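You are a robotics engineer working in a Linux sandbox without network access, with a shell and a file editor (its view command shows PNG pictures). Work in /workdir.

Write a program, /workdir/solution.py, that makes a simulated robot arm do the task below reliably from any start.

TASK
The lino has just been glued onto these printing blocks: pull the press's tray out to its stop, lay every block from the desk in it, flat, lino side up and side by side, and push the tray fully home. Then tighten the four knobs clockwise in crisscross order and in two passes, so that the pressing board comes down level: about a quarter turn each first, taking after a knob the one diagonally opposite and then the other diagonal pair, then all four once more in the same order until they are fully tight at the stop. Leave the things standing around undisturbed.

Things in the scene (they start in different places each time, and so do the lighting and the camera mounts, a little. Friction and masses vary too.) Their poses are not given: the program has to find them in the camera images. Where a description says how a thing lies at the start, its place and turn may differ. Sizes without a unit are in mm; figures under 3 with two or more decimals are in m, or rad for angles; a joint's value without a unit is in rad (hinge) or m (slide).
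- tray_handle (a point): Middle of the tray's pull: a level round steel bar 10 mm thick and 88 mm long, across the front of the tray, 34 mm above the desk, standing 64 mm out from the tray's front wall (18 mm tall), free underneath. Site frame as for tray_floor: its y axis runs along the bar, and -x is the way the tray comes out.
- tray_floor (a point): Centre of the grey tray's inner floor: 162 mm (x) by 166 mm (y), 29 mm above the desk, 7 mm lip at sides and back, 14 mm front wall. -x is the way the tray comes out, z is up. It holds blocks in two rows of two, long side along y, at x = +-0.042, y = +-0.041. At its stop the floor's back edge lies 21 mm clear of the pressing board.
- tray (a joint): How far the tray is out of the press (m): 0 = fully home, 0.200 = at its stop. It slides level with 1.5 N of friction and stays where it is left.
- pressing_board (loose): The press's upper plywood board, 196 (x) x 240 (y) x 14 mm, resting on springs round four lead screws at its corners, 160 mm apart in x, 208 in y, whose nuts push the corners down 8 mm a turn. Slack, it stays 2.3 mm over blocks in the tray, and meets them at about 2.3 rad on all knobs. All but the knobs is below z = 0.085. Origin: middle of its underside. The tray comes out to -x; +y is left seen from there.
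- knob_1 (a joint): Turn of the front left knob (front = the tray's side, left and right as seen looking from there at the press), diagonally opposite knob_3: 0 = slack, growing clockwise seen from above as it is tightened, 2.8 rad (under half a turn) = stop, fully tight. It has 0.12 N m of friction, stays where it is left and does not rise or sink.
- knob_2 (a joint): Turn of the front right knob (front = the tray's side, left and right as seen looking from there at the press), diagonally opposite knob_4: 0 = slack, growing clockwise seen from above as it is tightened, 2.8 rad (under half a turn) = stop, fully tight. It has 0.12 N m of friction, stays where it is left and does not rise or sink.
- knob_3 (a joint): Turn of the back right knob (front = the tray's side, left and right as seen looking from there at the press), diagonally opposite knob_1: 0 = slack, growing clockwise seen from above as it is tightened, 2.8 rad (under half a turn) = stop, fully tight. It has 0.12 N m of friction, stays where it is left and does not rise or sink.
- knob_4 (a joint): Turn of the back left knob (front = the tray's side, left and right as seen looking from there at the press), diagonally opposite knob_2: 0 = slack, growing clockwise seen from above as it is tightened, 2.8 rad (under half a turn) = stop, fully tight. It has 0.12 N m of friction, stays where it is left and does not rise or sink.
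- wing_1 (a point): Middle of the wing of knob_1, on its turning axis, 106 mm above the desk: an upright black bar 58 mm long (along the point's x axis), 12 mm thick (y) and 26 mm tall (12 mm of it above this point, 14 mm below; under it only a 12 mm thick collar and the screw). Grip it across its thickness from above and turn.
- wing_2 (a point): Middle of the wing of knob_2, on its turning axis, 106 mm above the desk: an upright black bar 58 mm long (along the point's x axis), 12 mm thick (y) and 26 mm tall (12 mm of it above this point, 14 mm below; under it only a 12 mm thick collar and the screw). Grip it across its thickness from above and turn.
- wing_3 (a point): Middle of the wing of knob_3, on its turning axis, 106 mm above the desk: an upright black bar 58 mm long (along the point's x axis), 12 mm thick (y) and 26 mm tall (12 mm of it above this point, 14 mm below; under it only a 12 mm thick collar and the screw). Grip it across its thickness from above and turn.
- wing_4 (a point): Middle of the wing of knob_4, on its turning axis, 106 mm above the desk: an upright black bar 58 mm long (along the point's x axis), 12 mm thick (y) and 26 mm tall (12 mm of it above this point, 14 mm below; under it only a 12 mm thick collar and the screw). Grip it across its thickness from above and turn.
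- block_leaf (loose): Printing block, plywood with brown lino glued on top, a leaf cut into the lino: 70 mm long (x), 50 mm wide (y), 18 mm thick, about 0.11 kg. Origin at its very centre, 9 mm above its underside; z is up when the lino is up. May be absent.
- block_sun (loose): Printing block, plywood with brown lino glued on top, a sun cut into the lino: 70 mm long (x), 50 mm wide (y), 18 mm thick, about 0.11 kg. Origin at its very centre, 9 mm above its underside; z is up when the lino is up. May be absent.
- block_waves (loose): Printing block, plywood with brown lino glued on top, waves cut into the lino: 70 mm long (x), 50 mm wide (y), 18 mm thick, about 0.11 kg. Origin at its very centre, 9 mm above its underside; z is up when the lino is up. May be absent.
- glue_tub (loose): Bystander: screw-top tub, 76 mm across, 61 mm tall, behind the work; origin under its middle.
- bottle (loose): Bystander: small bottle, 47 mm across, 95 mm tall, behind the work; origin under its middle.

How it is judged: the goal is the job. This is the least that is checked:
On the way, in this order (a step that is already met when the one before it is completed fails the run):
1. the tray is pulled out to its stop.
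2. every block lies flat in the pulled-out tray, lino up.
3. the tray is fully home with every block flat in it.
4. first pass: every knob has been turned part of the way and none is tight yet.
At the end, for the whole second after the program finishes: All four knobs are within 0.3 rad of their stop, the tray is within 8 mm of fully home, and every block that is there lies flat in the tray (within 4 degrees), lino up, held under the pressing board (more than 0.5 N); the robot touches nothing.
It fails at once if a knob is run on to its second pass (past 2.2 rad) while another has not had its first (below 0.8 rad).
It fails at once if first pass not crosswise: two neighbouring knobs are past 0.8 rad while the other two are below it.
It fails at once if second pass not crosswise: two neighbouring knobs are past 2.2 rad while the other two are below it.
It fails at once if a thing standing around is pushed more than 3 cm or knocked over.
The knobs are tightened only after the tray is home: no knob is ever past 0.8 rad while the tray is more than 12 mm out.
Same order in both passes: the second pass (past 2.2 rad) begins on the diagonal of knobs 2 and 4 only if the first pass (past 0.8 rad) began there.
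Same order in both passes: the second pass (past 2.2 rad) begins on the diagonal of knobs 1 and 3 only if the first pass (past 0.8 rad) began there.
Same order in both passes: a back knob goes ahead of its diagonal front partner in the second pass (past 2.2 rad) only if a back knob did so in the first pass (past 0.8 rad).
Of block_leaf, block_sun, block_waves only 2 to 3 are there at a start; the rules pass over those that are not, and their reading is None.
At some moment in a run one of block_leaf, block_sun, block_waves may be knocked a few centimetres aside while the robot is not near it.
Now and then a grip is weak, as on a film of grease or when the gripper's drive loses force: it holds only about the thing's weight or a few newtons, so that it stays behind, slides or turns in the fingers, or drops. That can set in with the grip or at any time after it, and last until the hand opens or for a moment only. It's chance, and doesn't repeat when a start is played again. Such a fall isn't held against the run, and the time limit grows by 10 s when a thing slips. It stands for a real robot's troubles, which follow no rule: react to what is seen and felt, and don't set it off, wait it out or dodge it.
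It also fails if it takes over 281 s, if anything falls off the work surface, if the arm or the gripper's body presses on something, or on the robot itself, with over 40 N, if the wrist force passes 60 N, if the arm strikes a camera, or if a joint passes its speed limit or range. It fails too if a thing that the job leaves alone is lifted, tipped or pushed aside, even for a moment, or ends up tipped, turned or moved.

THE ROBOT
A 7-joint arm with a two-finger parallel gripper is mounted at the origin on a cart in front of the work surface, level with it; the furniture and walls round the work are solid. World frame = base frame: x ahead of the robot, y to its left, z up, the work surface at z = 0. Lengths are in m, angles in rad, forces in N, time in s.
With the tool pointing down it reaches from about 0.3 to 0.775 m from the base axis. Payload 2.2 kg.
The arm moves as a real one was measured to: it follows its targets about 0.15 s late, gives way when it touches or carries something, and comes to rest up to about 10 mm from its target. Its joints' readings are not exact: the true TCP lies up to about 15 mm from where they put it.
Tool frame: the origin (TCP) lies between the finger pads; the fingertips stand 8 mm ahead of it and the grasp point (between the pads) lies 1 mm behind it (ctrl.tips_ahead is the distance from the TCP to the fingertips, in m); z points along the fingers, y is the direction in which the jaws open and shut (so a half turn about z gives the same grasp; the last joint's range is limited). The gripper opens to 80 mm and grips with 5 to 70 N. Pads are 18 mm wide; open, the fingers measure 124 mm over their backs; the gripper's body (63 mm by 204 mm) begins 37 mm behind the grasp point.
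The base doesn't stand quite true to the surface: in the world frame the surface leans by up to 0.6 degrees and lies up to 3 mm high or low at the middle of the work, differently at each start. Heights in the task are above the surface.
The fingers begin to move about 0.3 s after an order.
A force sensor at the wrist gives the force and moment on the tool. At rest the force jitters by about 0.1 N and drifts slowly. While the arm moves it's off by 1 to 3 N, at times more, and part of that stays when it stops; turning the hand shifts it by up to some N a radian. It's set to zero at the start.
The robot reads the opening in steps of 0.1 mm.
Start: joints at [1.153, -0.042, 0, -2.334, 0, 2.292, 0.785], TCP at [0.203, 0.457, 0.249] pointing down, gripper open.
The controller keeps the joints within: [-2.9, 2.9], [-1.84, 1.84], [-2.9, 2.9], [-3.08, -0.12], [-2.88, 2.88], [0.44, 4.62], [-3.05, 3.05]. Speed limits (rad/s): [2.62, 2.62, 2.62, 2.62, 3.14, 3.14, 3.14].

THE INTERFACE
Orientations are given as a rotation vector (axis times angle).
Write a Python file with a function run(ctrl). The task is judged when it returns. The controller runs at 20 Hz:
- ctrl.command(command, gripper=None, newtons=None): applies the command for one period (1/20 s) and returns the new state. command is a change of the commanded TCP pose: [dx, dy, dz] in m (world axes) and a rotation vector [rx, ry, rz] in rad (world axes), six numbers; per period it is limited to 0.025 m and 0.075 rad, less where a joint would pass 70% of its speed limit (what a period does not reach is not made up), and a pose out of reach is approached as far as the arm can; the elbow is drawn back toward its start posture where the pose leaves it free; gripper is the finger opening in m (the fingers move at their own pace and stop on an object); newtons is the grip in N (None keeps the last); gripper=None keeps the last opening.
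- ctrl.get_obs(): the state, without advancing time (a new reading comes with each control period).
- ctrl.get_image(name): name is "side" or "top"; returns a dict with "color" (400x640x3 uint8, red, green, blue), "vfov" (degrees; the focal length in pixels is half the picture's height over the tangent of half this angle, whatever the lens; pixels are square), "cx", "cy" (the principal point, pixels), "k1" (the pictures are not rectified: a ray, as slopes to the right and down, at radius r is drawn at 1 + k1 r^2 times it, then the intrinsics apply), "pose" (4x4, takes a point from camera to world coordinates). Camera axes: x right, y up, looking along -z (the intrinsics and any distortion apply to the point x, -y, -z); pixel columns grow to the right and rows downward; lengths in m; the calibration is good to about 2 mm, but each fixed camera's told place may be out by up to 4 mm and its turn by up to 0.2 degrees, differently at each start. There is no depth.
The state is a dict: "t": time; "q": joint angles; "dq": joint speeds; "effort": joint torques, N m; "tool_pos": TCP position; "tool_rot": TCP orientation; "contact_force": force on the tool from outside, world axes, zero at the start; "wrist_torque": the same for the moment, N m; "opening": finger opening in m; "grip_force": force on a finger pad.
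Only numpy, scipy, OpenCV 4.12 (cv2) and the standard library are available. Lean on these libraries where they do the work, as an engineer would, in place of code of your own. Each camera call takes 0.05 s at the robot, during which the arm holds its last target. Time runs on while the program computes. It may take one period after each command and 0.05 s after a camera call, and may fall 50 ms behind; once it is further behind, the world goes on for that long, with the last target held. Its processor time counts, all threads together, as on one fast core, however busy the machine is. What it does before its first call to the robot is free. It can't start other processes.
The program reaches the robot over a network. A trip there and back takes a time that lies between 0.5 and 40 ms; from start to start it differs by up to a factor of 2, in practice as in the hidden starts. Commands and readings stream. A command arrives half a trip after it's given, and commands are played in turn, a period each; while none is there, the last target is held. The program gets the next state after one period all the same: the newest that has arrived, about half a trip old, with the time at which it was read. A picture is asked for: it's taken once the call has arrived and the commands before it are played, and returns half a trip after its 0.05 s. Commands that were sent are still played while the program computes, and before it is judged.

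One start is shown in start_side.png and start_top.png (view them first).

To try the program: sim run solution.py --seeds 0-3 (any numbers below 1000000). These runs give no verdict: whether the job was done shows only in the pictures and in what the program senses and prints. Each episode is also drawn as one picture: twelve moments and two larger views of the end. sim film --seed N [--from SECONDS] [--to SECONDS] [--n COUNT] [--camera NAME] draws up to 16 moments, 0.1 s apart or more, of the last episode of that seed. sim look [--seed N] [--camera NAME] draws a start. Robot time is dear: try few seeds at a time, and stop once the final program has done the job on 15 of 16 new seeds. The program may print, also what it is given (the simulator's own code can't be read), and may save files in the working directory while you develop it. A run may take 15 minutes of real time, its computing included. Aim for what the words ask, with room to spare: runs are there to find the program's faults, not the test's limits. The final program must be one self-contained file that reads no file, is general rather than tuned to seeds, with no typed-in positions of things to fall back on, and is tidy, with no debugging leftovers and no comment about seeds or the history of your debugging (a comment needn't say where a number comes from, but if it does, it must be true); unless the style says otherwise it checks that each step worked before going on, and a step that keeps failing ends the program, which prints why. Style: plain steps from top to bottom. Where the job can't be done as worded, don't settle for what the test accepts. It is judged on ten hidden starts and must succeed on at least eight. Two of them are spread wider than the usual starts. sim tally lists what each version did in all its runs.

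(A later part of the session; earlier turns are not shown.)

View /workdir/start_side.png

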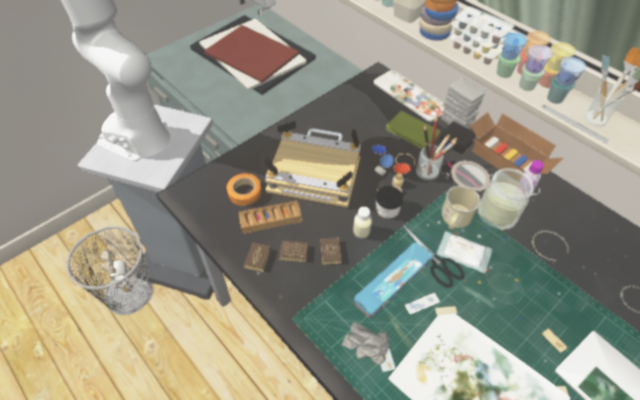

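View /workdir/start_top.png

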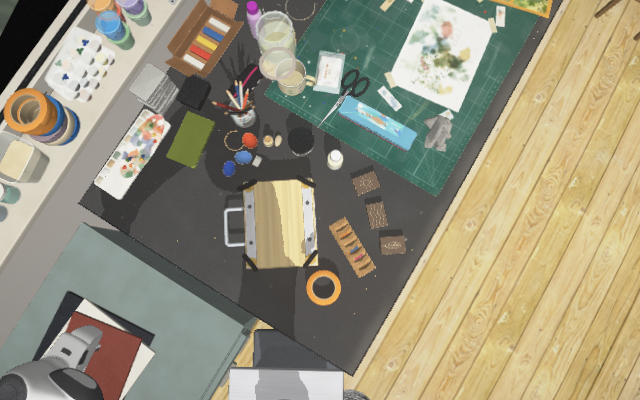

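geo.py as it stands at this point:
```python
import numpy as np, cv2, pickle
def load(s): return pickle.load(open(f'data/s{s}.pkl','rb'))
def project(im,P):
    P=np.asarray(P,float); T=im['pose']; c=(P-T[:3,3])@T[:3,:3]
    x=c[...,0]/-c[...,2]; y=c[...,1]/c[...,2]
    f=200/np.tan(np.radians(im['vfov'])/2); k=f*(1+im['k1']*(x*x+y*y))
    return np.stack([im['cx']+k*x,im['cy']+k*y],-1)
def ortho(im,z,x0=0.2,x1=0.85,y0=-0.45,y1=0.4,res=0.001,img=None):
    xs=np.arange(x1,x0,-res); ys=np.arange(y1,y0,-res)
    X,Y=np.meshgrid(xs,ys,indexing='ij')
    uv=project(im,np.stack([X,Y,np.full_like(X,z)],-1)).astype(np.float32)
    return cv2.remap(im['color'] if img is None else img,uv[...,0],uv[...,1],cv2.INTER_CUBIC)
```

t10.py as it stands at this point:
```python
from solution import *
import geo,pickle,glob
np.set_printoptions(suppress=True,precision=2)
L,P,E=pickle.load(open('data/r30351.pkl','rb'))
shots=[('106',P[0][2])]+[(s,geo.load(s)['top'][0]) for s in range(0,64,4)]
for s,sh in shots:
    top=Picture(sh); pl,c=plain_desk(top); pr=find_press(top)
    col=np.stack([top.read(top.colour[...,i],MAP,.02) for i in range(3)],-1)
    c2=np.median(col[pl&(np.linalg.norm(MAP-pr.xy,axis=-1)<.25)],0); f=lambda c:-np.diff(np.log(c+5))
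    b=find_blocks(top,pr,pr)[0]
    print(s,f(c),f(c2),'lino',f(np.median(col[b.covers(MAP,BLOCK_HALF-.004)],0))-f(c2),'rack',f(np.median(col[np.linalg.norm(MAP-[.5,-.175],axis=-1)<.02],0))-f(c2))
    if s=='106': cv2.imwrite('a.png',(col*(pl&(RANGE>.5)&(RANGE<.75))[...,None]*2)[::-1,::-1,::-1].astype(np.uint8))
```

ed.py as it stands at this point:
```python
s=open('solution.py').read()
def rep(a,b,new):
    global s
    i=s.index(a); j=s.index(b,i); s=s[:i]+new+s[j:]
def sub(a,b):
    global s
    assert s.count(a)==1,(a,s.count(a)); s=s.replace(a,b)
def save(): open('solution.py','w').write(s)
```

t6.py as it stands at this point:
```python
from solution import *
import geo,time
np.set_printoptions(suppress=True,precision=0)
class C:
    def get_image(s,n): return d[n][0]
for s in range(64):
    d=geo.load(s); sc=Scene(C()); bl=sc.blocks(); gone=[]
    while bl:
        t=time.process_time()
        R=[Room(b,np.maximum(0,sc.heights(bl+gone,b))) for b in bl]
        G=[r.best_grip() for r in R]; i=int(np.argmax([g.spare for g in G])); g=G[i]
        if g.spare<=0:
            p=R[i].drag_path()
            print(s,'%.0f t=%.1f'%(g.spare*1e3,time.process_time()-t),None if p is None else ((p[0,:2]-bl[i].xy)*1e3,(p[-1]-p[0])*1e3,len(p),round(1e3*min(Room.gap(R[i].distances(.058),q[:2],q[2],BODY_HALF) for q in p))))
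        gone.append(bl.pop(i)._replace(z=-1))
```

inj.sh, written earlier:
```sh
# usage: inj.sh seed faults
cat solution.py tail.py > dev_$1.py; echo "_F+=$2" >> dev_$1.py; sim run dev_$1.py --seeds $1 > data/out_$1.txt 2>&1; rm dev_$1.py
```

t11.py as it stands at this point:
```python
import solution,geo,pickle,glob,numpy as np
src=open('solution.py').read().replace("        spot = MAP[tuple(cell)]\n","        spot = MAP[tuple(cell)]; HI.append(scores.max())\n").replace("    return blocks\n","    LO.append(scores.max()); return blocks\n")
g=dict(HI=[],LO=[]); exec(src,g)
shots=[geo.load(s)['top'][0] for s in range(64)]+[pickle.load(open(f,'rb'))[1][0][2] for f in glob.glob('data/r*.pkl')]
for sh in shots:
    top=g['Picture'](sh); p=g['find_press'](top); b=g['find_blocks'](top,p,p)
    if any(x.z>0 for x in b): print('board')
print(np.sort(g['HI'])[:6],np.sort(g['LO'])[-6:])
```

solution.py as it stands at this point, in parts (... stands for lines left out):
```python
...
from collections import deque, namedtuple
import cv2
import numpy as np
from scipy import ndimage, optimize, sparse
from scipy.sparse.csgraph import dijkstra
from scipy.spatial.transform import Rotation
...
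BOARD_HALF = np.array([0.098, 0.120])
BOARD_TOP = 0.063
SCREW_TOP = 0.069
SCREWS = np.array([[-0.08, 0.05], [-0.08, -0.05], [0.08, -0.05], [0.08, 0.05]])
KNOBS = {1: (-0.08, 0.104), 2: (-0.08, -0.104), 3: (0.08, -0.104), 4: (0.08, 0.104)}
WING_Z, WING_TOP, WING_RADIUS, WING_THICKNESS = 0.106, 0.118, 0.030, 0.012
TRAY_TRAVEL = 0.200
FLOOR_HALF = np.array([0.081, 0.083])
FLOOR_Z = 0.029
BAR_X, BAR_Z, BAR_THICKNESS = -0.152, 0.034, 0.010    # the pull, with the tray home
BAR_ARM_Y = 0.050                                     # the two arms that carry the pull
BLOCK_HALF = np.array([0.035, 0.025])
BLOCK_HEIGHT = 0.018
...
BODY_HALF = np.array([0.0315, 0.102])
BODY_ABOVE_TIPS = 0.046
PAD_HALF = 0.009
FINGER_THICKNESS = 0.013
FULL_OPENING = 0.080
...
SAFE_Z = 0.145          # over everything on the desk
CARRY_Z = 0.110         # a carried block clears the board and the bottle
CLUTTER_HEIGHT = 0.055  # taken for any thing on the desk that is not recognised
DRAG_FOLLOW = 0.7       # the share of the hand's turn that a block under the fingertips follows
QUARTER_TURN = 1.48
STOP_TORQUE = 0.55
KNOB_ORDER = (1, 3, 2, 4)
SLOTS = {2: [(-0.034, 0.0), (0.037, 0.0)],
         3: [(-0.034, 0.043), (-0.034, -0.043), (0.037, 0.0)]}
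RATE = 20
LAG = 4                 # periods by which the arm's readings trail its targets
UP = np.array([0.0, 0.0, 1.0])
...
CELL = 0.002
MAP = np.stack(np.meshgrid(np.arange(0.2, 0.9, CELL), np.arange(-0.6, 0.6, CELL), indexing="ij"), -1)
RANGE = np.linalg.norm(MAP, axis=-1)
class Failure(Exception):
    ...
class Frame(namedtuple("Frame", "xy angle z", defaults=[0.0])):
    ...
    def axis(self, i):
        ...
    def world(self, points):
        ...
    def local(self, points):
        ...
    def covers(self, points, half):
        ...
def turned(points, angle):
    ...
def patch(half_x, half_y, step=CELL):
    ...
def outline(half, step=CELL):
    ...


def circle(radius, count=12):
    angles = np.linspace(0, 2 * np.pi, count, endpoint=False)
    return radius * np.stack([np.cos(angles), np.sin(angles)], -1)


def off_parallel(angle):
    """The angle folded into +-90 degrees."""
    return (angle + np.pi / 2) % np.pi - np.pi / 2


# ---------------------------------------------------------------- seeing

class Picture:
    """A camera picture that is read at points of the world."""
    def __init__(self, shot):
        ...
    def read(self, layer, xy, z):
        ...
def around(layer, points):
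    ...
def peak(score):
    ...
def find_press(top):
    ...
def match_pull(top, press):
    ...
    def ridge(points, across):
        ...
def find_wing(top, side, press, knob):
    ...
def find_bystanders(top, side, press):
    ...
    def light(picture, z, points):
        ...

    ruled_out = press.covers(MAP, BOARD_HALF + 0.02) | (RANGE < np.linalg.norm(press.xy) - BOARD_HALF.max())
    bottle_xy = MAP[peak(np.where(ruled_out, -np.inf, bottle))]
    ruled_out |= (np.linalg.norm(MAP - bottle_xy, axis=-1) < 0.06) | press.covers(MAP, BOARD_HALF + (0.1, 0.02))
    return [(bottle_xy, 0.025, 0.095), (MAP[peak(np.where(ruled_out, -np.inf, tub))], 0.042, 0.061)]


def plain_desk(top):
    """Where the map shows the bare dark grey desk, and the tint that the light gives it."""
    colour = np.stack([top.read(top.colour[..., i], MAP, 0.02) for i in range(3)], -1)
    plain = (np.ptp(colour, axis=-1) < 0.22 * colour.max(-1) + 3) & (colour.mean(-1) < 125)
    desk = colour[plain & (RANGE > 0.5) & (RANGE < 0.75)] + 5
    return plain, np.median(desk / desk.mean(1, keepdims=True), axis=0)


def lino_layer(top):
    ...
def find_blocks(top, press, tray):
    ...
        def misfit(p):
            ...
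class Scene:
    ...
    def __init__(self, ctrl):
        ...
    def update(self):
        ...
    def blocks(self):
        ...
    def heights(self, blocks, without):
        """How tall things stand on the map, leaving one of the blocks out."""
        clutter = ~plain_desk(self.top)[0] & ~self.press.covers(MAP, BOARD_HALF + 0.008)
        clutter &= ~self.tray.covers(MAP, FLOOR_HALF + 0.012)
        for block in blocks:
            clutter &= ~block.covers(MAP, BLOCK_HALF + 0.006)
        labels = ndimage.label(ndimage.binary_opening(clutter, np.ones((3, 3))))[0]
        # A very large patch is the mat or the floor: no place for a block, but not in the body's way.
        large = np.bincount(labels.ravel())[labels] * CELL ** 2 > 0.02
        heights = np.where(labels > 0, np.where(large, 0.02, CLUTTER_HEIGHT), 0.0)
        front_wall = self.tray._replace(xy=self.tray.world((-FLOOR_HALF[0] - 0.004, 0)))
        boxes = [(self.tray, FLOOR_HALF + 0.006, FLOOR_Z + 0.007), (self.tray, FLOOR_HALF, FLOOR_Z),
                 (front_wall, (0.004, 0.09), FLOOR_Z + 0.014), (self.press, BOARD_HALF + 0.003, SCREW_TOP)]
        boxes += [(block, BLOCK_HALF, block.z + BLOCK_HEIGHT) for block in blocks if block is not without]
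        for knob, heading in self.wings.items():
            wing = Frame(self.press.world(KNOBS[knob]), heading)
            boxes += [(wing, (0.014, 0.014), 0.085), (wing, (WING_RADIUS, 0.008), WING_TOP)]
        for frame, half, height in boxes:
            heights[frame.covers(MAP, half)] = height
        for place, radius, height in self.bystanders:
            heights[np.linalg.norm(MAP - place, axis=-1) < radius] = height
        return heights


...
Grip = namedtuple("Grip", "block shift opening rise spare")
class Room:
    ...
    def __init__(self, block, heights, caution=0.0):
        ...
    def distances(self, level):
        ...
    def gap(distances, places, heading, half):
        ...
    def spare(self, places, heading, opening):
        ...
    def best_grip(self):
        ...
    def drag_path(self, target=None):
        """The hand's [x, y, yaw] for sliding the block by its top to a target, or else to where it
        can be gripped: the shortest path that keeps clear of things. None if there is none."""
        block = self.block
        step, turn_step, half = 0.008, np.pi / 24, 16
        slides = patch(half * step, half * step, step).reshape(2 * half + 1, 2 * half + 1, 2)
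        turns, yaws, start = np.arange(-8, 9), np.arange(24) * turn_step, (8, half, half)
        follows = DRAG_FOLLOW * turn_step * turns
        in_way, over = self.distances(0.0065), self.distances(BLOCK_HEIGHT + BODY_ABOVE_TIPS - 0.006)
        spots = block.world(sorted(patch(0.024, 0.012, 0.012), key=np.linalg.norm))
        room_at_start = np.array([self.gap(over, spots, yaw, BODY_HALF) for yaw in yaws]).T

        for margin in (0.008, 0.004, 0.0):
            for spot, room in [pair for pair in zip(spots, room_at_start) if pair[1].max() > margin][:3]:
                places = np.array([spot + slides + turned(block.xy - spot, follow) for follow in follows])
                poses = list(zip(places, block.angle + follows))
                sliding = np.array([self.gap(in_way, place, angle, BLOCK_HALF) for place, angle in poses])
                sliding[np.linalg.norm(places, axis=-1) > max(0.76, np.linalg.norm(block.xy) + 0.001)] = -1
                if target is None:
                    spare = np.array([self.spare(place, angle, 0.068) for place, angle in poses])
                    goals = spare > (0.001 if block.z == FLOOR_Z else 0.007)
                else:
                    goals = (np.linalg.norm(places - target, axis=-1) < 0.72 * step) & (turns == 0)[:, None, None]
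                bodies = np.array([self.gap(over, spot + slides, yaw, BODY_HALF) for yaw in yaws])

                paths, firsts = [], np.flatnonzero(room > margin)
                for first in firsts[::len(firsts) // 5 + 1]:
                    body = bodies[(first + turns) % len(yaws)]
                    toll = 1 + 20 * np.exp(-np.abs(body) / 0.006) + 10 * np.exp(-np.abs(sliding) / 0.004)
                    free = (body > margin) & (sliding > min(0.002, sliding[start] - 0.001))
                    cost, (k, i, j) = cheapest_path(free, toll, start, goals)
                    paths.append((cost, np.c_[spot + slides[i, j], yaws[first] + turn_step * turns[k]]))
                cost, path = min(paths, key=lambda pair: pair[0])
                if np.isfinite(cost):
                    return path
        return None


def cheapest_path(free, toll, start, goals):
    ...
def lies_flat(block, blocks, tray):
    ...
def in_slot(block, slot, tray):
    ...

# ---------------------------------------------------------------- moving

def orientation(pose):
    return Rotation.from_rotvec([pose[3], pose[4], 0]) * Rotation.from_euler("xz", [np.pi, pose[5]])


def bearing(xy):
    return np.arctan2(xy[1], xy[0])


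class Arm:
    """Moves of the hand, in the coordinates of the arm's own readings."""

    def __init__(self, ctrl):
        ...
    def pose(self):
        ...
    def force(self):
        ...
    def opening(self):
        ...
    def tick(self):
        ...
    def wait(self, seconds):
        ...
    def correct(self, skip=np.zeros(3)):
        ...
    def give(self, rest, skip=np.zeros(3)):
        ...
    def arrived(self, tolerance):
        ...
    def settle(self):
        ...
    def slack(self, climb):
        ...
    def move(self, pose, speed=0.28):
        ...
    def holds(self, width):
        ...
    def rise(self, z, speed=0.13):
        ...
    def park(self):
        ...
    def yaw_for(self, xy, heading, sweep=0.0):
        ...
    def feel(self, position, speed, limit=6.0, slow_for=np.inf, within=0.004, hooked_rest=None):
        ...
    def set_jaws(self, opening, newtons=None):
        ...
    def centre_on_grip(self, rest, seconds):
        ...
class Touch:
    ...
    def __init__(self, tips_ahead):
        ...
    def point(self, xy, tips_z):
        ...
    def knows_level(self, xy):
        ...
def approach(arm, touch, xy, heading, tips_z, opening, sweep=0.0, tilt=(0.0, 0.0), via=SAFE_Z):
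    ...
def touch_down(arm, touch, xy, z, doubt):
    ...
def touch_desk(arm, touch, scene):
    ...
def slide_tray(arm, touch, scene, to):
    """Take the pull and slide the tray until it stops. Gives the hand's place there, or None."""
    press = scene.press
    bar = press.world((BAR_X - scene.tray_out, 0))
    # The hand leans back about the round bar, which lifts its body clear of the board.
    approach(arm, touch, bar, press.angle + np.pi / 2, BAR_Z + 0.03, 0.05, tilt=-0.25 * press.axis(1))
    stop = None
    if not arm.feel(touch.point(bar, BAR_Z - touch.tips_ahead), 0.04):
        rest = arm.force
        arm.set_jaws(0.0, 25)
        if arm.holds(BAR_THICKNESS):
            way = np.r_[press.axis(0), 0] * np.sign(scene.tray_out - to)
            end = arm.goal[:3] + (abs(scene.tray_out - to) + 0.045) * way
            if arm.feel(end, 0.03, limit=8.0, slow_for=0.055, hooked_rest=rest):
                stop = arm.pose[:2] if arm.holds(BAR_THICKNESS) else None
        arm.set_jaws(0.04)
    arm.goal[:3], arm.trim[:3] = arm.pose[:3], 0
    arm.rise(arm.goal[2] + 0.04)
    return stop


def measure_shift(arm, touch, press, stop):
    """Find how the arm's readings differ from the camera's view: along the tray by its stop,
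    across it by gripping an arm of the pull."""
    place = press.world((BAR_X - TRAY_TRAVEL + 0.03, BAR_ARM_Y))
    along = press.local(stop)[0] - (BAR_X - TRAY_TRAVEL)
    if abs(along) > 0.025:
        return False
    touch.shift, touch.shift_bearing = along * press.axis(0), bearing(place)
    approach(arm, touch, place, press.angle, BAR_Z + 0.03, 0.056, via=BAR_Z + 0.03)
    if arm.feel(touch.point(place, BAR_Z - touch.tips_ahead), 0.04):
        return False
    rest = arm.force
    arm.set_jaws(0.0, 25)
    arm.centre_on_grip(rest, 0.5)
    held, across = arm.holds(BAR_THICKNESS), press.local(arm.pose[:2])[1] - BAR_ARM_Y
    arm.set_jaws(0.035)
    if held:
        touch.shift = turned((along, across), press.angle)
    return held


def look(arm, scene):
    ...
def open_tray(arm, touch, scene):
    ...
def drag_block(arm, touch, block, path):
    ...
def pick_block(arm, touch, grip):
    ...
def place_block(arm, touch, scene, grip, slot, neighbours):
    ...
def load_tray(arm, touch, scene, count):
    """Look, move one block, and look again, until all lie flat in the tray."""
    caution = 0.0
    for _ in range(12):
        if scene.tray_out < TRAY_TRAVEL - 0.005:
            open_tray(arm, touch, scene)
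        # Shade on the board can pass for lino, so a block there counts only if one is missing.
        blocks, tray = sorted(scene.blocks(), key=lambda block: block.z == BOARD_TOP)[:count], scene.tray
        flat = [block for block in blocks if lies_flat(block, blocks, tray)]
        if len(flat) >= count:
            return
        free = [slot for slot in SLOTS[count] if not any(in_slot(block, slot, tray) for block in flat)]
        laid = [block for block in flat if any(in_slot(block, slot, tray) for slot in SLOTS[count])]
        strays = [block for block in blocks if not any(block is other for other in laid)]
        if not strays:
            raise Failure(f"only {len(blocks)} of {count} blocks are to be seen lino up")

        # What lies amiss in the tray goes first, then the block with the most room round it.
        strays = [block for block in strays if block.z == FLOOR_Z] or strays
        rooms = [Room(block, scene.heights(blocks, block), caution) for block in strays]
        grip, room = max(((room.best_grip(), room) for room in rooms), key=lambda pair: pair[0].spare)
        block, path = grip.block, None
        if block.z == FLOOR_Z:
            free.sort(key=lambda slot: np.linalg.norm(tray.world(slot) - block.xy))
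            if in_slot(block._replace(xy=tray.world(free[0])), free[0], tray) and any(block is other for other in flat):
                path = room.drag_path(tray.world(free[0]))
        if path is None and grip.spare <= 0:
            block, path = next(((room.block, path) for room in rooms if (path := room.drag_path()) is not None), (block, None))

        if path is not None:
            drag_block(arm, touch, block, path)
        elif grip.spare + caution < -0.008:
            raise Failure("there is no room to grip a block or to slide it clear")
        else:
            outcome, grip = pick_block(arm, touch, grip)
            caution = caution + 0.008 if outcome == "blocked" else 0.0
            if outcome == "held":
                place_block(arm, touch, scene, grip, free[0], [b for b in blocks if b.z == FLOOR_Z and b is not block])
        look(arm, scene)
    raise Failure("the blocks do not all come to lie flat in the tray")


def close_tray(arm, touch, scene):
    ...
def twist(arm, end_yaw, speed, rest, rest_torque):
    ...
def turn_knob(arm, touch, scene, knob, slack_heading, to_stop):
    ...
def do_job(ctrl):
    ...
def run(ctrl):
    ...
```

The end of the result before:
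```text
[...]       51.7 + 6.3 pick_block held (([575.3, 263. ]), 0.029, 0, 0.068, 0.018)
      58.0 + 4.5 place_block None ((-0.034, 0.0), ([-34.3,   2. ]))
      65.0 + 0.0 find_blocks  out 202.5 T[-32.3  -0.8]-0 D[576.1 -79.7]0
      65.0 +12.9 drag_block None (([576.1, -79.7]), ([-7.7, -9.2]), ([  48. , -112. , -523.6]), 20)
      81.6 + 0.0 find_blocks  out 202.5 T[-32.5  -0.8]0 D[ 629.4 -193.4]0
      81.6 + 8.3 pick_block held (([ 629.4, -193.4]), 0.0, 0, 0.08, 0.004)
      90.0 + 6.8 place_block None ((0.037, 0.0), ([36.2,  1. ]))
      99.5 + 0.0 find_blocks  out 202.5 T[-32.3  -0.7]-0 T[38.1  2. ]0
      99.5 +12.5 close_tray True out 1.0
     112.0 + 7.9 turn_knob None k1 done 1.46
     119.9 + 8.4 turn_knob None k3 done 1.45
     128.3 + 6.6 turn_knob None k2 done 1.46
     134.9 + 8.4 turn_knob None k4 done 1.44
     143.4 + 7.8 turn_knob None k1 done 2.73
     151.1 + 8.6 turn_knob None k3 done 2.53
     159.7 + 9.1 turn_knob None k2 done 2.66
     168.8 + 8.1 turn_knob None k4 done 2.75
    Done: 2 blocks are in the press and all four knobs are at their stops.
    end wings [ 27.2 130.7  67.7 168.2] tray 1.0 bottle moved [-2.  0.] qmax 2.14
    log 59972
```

```bash
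cd /workdir; cat > t10.py <<'E'
from solution import *
import geo,pickle,glob
L,P,E=pickle.load(open('data/r30351.pkl','rb')); top=Picture([p[2] for p in P if p[1]=='top' and p[0]<41][-1])
o=lambda i:geo.ortho(top.shot,.08,.4,.8,-.35,.25,.0008,i); g=lambda x:cv2.cvtColor(o(np.clip(x,0,255).astype(np.uint8)),cv2.COLOR_GRAY2RGB)
cv2.imwrite('a.png',np.vstack([np.hstack([o(None),g(lino_layer(top)*255)]),np.hstack([g(128+5*(top.colour@np.float32([1,-1.6,.6]))),geo.ortho([p[2] for p in P if p[1]=='side' and p[0]<41][-1],.08,.4,.8,-.35,.25,.0008)])])[...,::-1])
E
python3 t10.py
```

View /workdir/a.png

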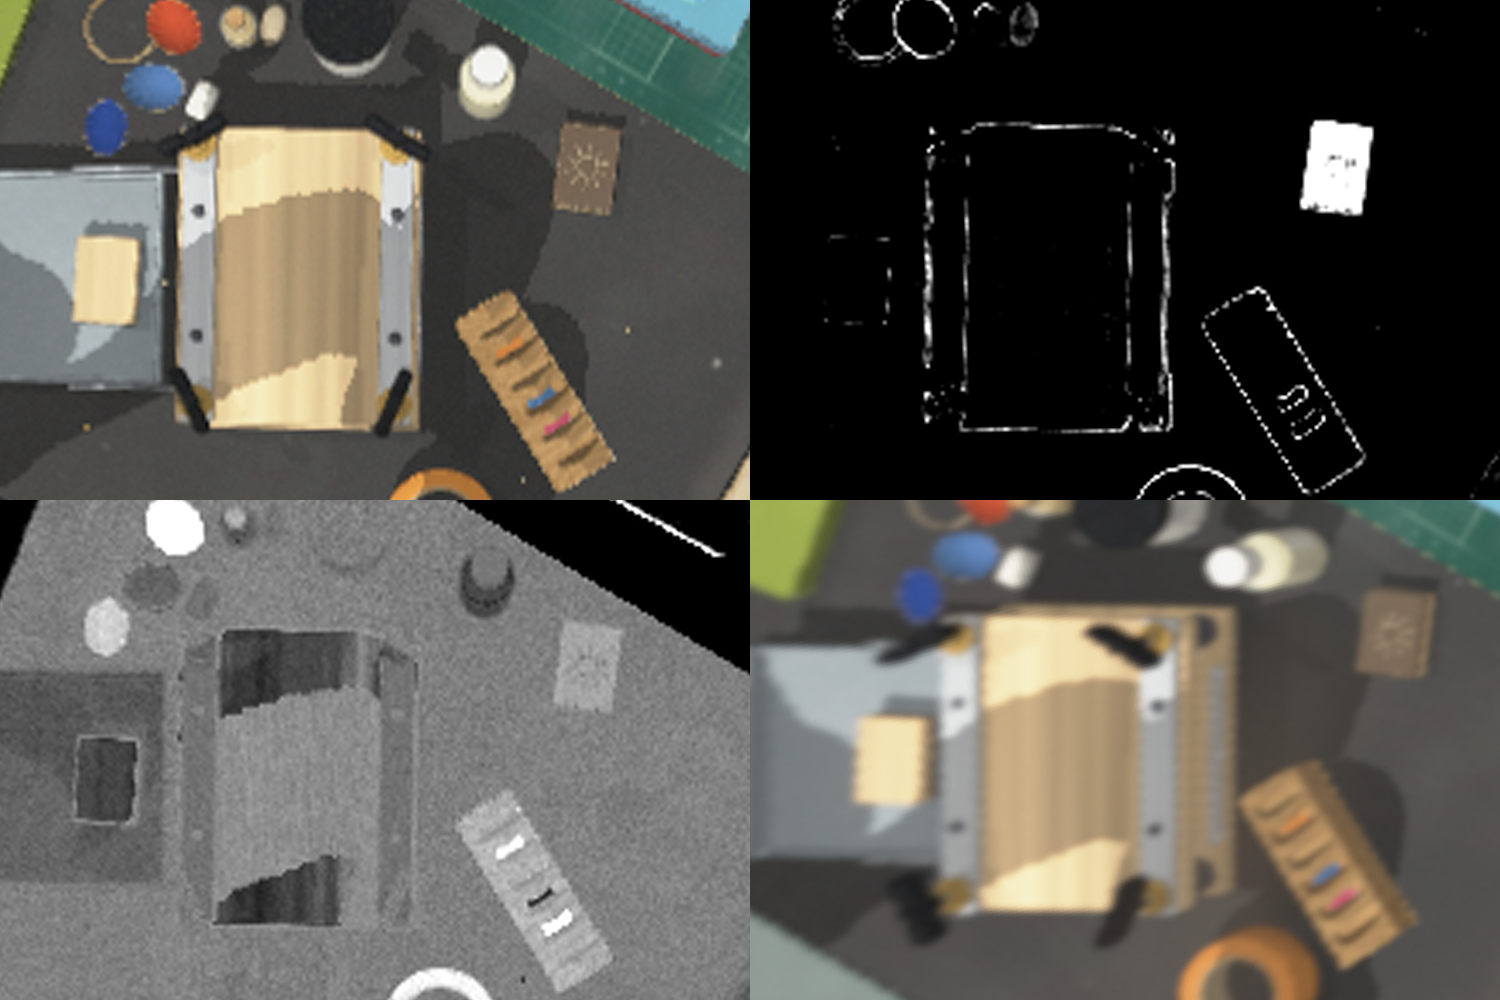

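```bash
cd /workdir; python3 - <<'E'
from ed import *
rep('    to_side = ','def plain_desk','''    def wall(picture, z):
        """The brightness of the part of the tub's wall that faces a camera."""
        towards = bearing(picture.shot["pose"][:2, 3] - press.world((0, 0.2)))
        return light(picture, z, np.array([turned((0.036, 0), towards + a) for a in np.linspace(-0.9, 0.9, 13)]))

    disc = np.vstack([circle(radius, 24) for radius in (0.012, 0.022, 0.032)])
    lid = np.maximum(light(top, 0.061, disc), light(side, 0.061, disc))
    tub = np.minimum(wall(side, 0.012), wall(side, 0.032)) + wall(top, 0.022) - 2.5 * lid

    behind = (RANGE > np.linalg.norm(press.xy) - BOARD_HALF.max()) & ~press.covers(MAP, BOARD_HALF + 0.02)
    bottle_xy = MAP[peak(np.where(behind, bottle, -np.inf))]
    behind &= (np.linalg.norm(MAP - bottle_xy, axis=-1) > 0.055) & (np.abs(press.local(MAP)[..., 1]) > BOARD_HALF[1])
    behind &= (RANGE > np.linalg.norm(press.xy)) & (np.linalg.norm(MAP - press.xy, axis=-1) < 0.4)
    return [(bottle_xy, 0.025, 0.095), (MAP[peak(np.where(behind, tub, -np.inf))], 0.041, 0.061)]


''')
rep('def bearing','class Arm','')
sub('def off_parallel(angle):\n    """The angle folded into +-90 degrees."""\n    return (angle + np.pi / 2) % np.pi - np.pi / 2\n','def bearing(xy):\n    return np.arctan2(xy[1], xy[0])\n')
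sub("no place for a block, but not in the body's way.","no place to slide a block to, but not in the hand's way.")
sub("np.where(large, 0.02, CLUTTER_HEIGHT)","np.where(large, 0.004, CLUTTER_HEIGHT)")
sub("self.distances(0.0065)","self.distances(0.003)")
rep("            if in_slot(block._replace","        if path is None and",'''            target = tray.world(free[0])
            square = in_slot(block._replace(xy=target), free[0], tray) and lies_flat(block, blocks, tray)
            if square and np.linalg.norm(target - block.xy) > 0.012:
                path = room.drag_path(target)
''')
sub('''                if np.isfinite(cost):
''','''                if np.isfinite(cost) and len(path) > 1:
''')
sub('''    bar = press.world((BAR_X - scene.tray_out, 0))
''','''    bar = min(press.world([(BAR_X - scene.tray_out, y) for y in (-0.016, 0.016)]), key=np.linalg.norm)
''')
sub("tilt=-0.25 *","tilt=-0.18 *")
sub('''    place = press.world((BAR_X - TRAY_TRAVEL + 0.03, BAR_ARM_Y))
''','''    place = min(press.world([(BAR_X - TRAY_TRAVEL + 0.03, y) for y in (-BAR_ARM_Y, BAR_ARM_Y)]), key=np.linalg.norm)
''')
sub("press.local(arm.pose[:2])[1] - BAR_ARM_Y","(arm.pose[:2] - place) @ press.axis(1)")
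save()
E
sed -i 's/^_L=\[\];/off_parallel=lambda a:(a+np.pi\/2)%np.pi-np.pi\/2\n_L=[];/' tail.py
cat > t12.py <<'E'
from solution import *
import geo,pickle,glob
shots=[(geo.load(s)['top'][0],geo.load(s)['side'][0]) for s in range(64)]+[(lambda P:(P[0][2],P[2][2]))(pickle.load(open(f,'rb'))[1]) for f in sorted(glob.glob('data/r*.pkl'))][:16]
T=[]
for i,(t,sd) in enumerate(shots):
    class C:
        def get_image(s,n): return t if n=='top' else sd
    sc=Scene(C()); bl=sc.blocks(); H=sc.heights(bl,None)
    rack=(H[np.linalg.norm(MAP-[.5,-.175],axis=-1)<.018]>.05).mean()
    zone=(MAP[...,0]>.55)&(MAP[...,0]<.68)&(MAP[...,1]<-.2)&(MAP[...,1]>-.36)
    if rack<.8 or (H[zone]==CLUTTER_HEIGHT).sum()>0: print(i,'rack',rack,'ghost',(H[zone]==CLUTTER_HEIGHT).sum())
    im=geo.ortho(t,.061,.66,.87,-.22,.1,.0016); px=lambda p:np.round(np.stack([(.1-p[...,1]),(.87-p[...,0])],-1)/.0016).astype(np.int32)
    for p,r,h in sc.bystanders: cv2.polylines(im,[px(p+circle(r,24))],True,(255,0,0))
    T.append(im)
cv2.imwrite('a.png',np.vstack([np.hstack(T[i:i+8]) for i in range(0,80,8)])[...,::-1])
E
python3 t12.py; python3 t6.py | grep -c .;  python3 t6.py | grep None
```

View /workdir/a.png

```text
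19 rack 0.796 ghost 0
21 rack 0.796 ghost 0
44 rack 0.864 ghost 2
63
Traceback (most recent call last):
  File "/workdir/t12.py", line 15, in <module>
    cv2.imwrite('a.png',np.vstack([np.hstack(T[i:i+8]) for i in range(0,80,8)])[...,::-1])
                        ~~~~~~~~~^^^^^^^^^^^^^^^^^^^^^^^^^^^^^^^^^^^^^^^^^^^^^^
ValueError: all the input array dimensions except for the concatenation axis must match exactly, but along dimension 1, the array at index 0 has size 1600 and the array at index 9 has size 1400
```

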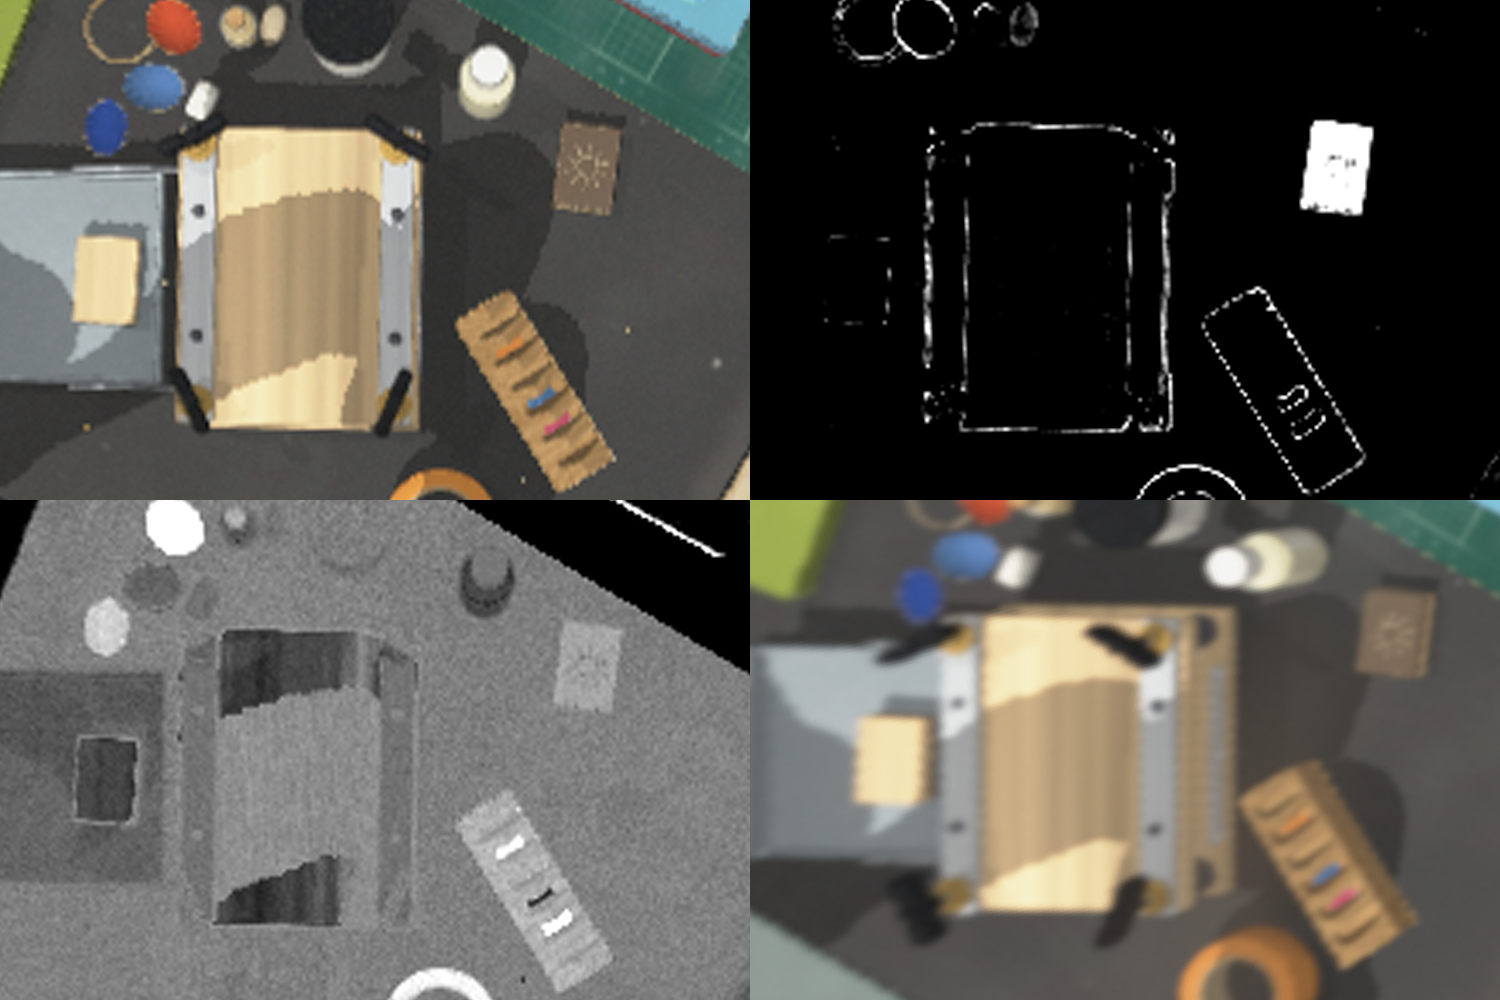

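```bash
cd /workdir; sed -i 's/range(0,80,8)/range(0,72,8)/' t12.py; python3 t12.py
```

View /workdir/a.png

```text
19 rack 0.796 ghost 0
21 rack 0.796 ghost 0
44 rack 0.864 ghost 2
```

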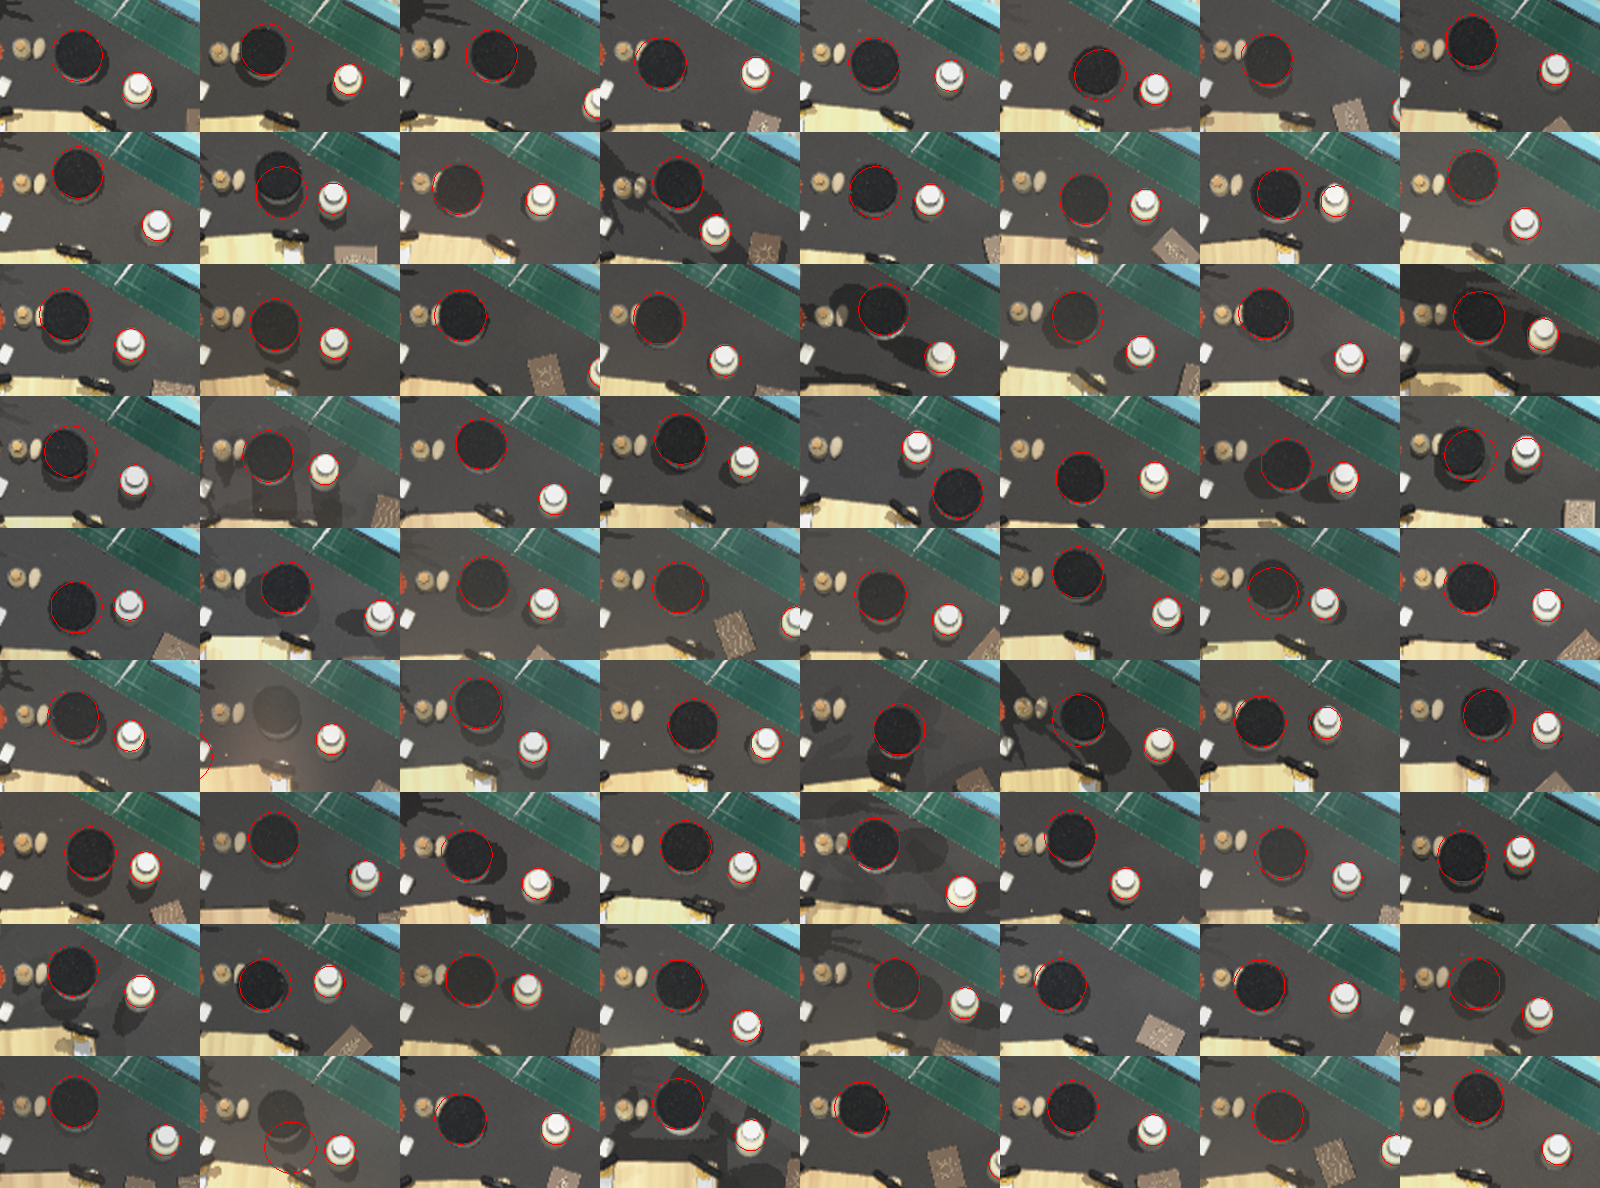

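```bash
cd /workdir; bash inj.sh 104 "[('drop',-0.17),('drop',0.15),('weak',0),('weak',165)]" & bash inj.sh 101 "[('drop',-0.09),('drop',0.19)]" & wait; for s in 104 101; do sed 's/array//g' data/out_$s.txt | grep -v touch_down; done
```

```text
seed 104: ran (205.9 s, 5.47 s of it while the program computed)
  peaks (forces smoothed over 0.04 s; joint_speed as a share of its limit): {'wrist_N': 15.95, 'joint_speed': 0.48}
  printed:
       0.0 + 0.0 find_blocks  out 3.0 D[ 626.9 -265.9]0 D[ 503.4 -303.6]0
       4.5 + 9.4 slide_tray [0.6 0.4] 
      13.9 + 5.7 measure_shift True [10.7  1.1]
      22.0 + 0.0 find_blocks  out 200.5 D[ 626.9 -265.9]0 D[ 503.4 -303.6]0
      22.0 +11.4 pick_block held (([ 626.9, -265.9]), 0.0, 0, 0.08, 0.024)
      INJECT drop 34.25
      33.4 + 3.1 place_block None ((-0.034, 0.0), ([-27.8,  -5.6]))
      38.7 + 0.0 find_blocks  out 200.5 D[575.5 -85.7]0 D[ 552.8 -320.6]0
      38.7 + 8.9 pick_block held (([ 552.8, -320.6]), 0.0, 0, 0.08, 0.009)
      INJECT drop 50.0167
      47.6 + 3.0 place_block None ((-0.034, 0.0), ([-28.6,  -6.1]))
      52.9 + 0.0 find_blocks  out 200.5 T[-22.9 -10.4]1 D[575.8 -85.5]0
      52.9 + 7.9 drag_block None (([557.1, 277.4]), ([0., 0.]), ([8., 8., 0.]), 2)
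      63.1 + 0.0 find_blocks  out 200.5 T[-30.2  -0.6]3 D[575.7 -85.4]0
      63.1 +19.2 drag_block None (([575.7, -85.4]), ([ -5.8, -15.9]), ([  64. , -120. , -261.8]), 43)
      86.0 + 0.0 find_blocks  out 200.5 T[-30.2  -0.6]3 D[ 638.9 -201.6]0
      86.0 + 8.5 pick_block held (([ 638.9, -201.6]), 0.0, 0.014, 0.08, 0.006)
      94.5 + 6.0 place_block None ((0.037, 0.0), ([38.4, 16.3]))
     103.3 + 0.0 find_blocks  out 200.5 T[-30.3  -0.6]3 T[37.6 -2.9]-1
     103.3 + 9.8 slide_tray [0.6 0.2] 
     103.3 +12.5 close_tray True out 0.5
      INJECT weak 121.4
       twist slipped 121.95
     115.7 +17.8 turn_knob None k1 done 1.44
     133.6 + 8.8 turn_knob None k3 done 1.45
     142.4 + 6.8 turn_knob None k2 done 1.46
     149.1 + 8.3 turn_knob None k4 done 1.44
     157.5 + 7.0 turn_knob None k1 done 2.53
      INJECT weak 169.1667
       twist slipped 169.9167
     164.5 +18.4 turn_knob None k3 done 2.68
     182.9 + 9.2 turn_knob None k2 done 2.72
     192.0 + 7.9 turn_knob None k4 done 2.65
    Done: 2 blocks are in the press and all four knobs are at their stops.
    end wings [ 27.4 129.4  67.9 169.9] tray 0.5 bottle moved [0. 0.] qmax 2.14
    log 7130
seed 104 drawn, picture: /workdir/pics/film_92_104.png
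1 run
seed 101: ran (196.32 s, 6.33 s of it while the program computed)
  peaks (forces smoothed over 0.04 s; joint_speed as a share of its limit): {'wrist_N': 17.47, 'joint_speed': 0.48}
  printed:
       0.0 + 0.0 find_blocks  out 3.0 D[ 669.2 -158.4]0 D[ 646.9 -275.6]0 D[ 513.6 -306.1]0
       4.8 + 9.2 slide_tray [0.6 0.4] 
      13.9 + 5.7 measure_shift True [ 6.2 -0.2]
      22.2 + 0.0 find_blocks  out 199.0 D[ 668.9 -158.6]0 D[ 647.  -275.5]0 D[ 513.6 -306.4]0
      22.2 +11.4 pick_block held (([ 647. , -275.5]), 0.0, 0, 0.08, 0.027)
      INJECT drop 35.0167
      33.6 + 2.7 place_block None ((-0.034, 0.043), ([-29.4,  21.4]))
      38.7 + 0.0 find_blocks  out 199.0 D[ 669.  -158.4]0 D[572.7  47.3]63 D[ 473.3 -324.1]0
      38.7 + 7.0 pick_block held (([572.7,  47.3]), 0.063, 0, 0.08, 0.025)
      INJECT drop 46.6
      45.8 + 3.1 place_block None ((-0.034, 0.043), ([-33.8,  30.7]))
      51.7 + 0.0 find_blocks  out 199.0 T[-49.3  24.8]4 D[ 669.1 -158.3]0 D[ 473.5 -324.1]0
      51.7 + 8.1 drag_block None (([609. , 264.9]), ([0., 0.]), ([ 16., -16.,   0.]), 4)
      62.4 + 0.0 find_blocks  out 198.5 T[-35.8  43.7]4 D[ 669.  -158.3]0 D[ 473.5 -324.2]0
      62.4 + 8.8 pick_block held (([ 473.5, -324.2]), 0.0, 0, 0.08, 0.004)
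      71.2 + 6.2 place_block None ((-0.034, -0.043), ([-34.4, -35.7]))
      79.8 + 0.0 find_blocks  out 198.5 T[-35.8  43.7]4 D[ 668.9 -158.3]0 T[-33.8 -42.7]-0
      79.8 +11.1 drag_block None (([ 668.9, -158.3]), ([ -9.6, -14. ]), ([  0., -80.,   0.]), 11)
      94.9 + 0.0 find_blocks  out 198.5 T[-35.8  43.6]4 T[-33.8 -42.8]0 D[ 669.8 -236. ]0
      94.9 + 8.6 pick_block held (([ 669.8, -236. ]), 0.0, 0, 0.08, 0.006)
     103.5 + 6.3 place_block None ((0.037, 0.0), ([36.8,  2.2]))
     112.6 + 0.0 find_blocks  out 198.5 T[-35.8  43.7]4 T[36.   2.8]-1 T[-33.6 -42.6]-0
     112.6 + 9.9 slide_tray [0.6 0.2] 
     112.6 +12.7 close_tray True out -1.0
     125.3 + 8.0 turn_knob None k1 done 1.46
     133.3 + 8.5 turn_knob None k3 done 1.45
     141.8 + 6.6 turn_knob None k2 done 1.46
     148.4 + 8.8 turn_knob None k4 done 1.44
     157.2 + 7.4 turn_knob None k1 done 2.62
     164.6 + 8.3 turn_knob None k3 done 2.44
     172.9 + 8.9 turn_knob None k2 done 2.63
     181.9 + 8.4 turn_knob None k4 done 2.66
    Done: 3 blocks are in the press and all four knobs are at their stops.
    end wings [ 26.6 128.6  68.6 172.1] tray -1.0 bottle moved [0. 0.] qmax 2.14
    log 54462
seed 101 drawn, picture: /workdir/pics/film_91_101.png
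1 run
```

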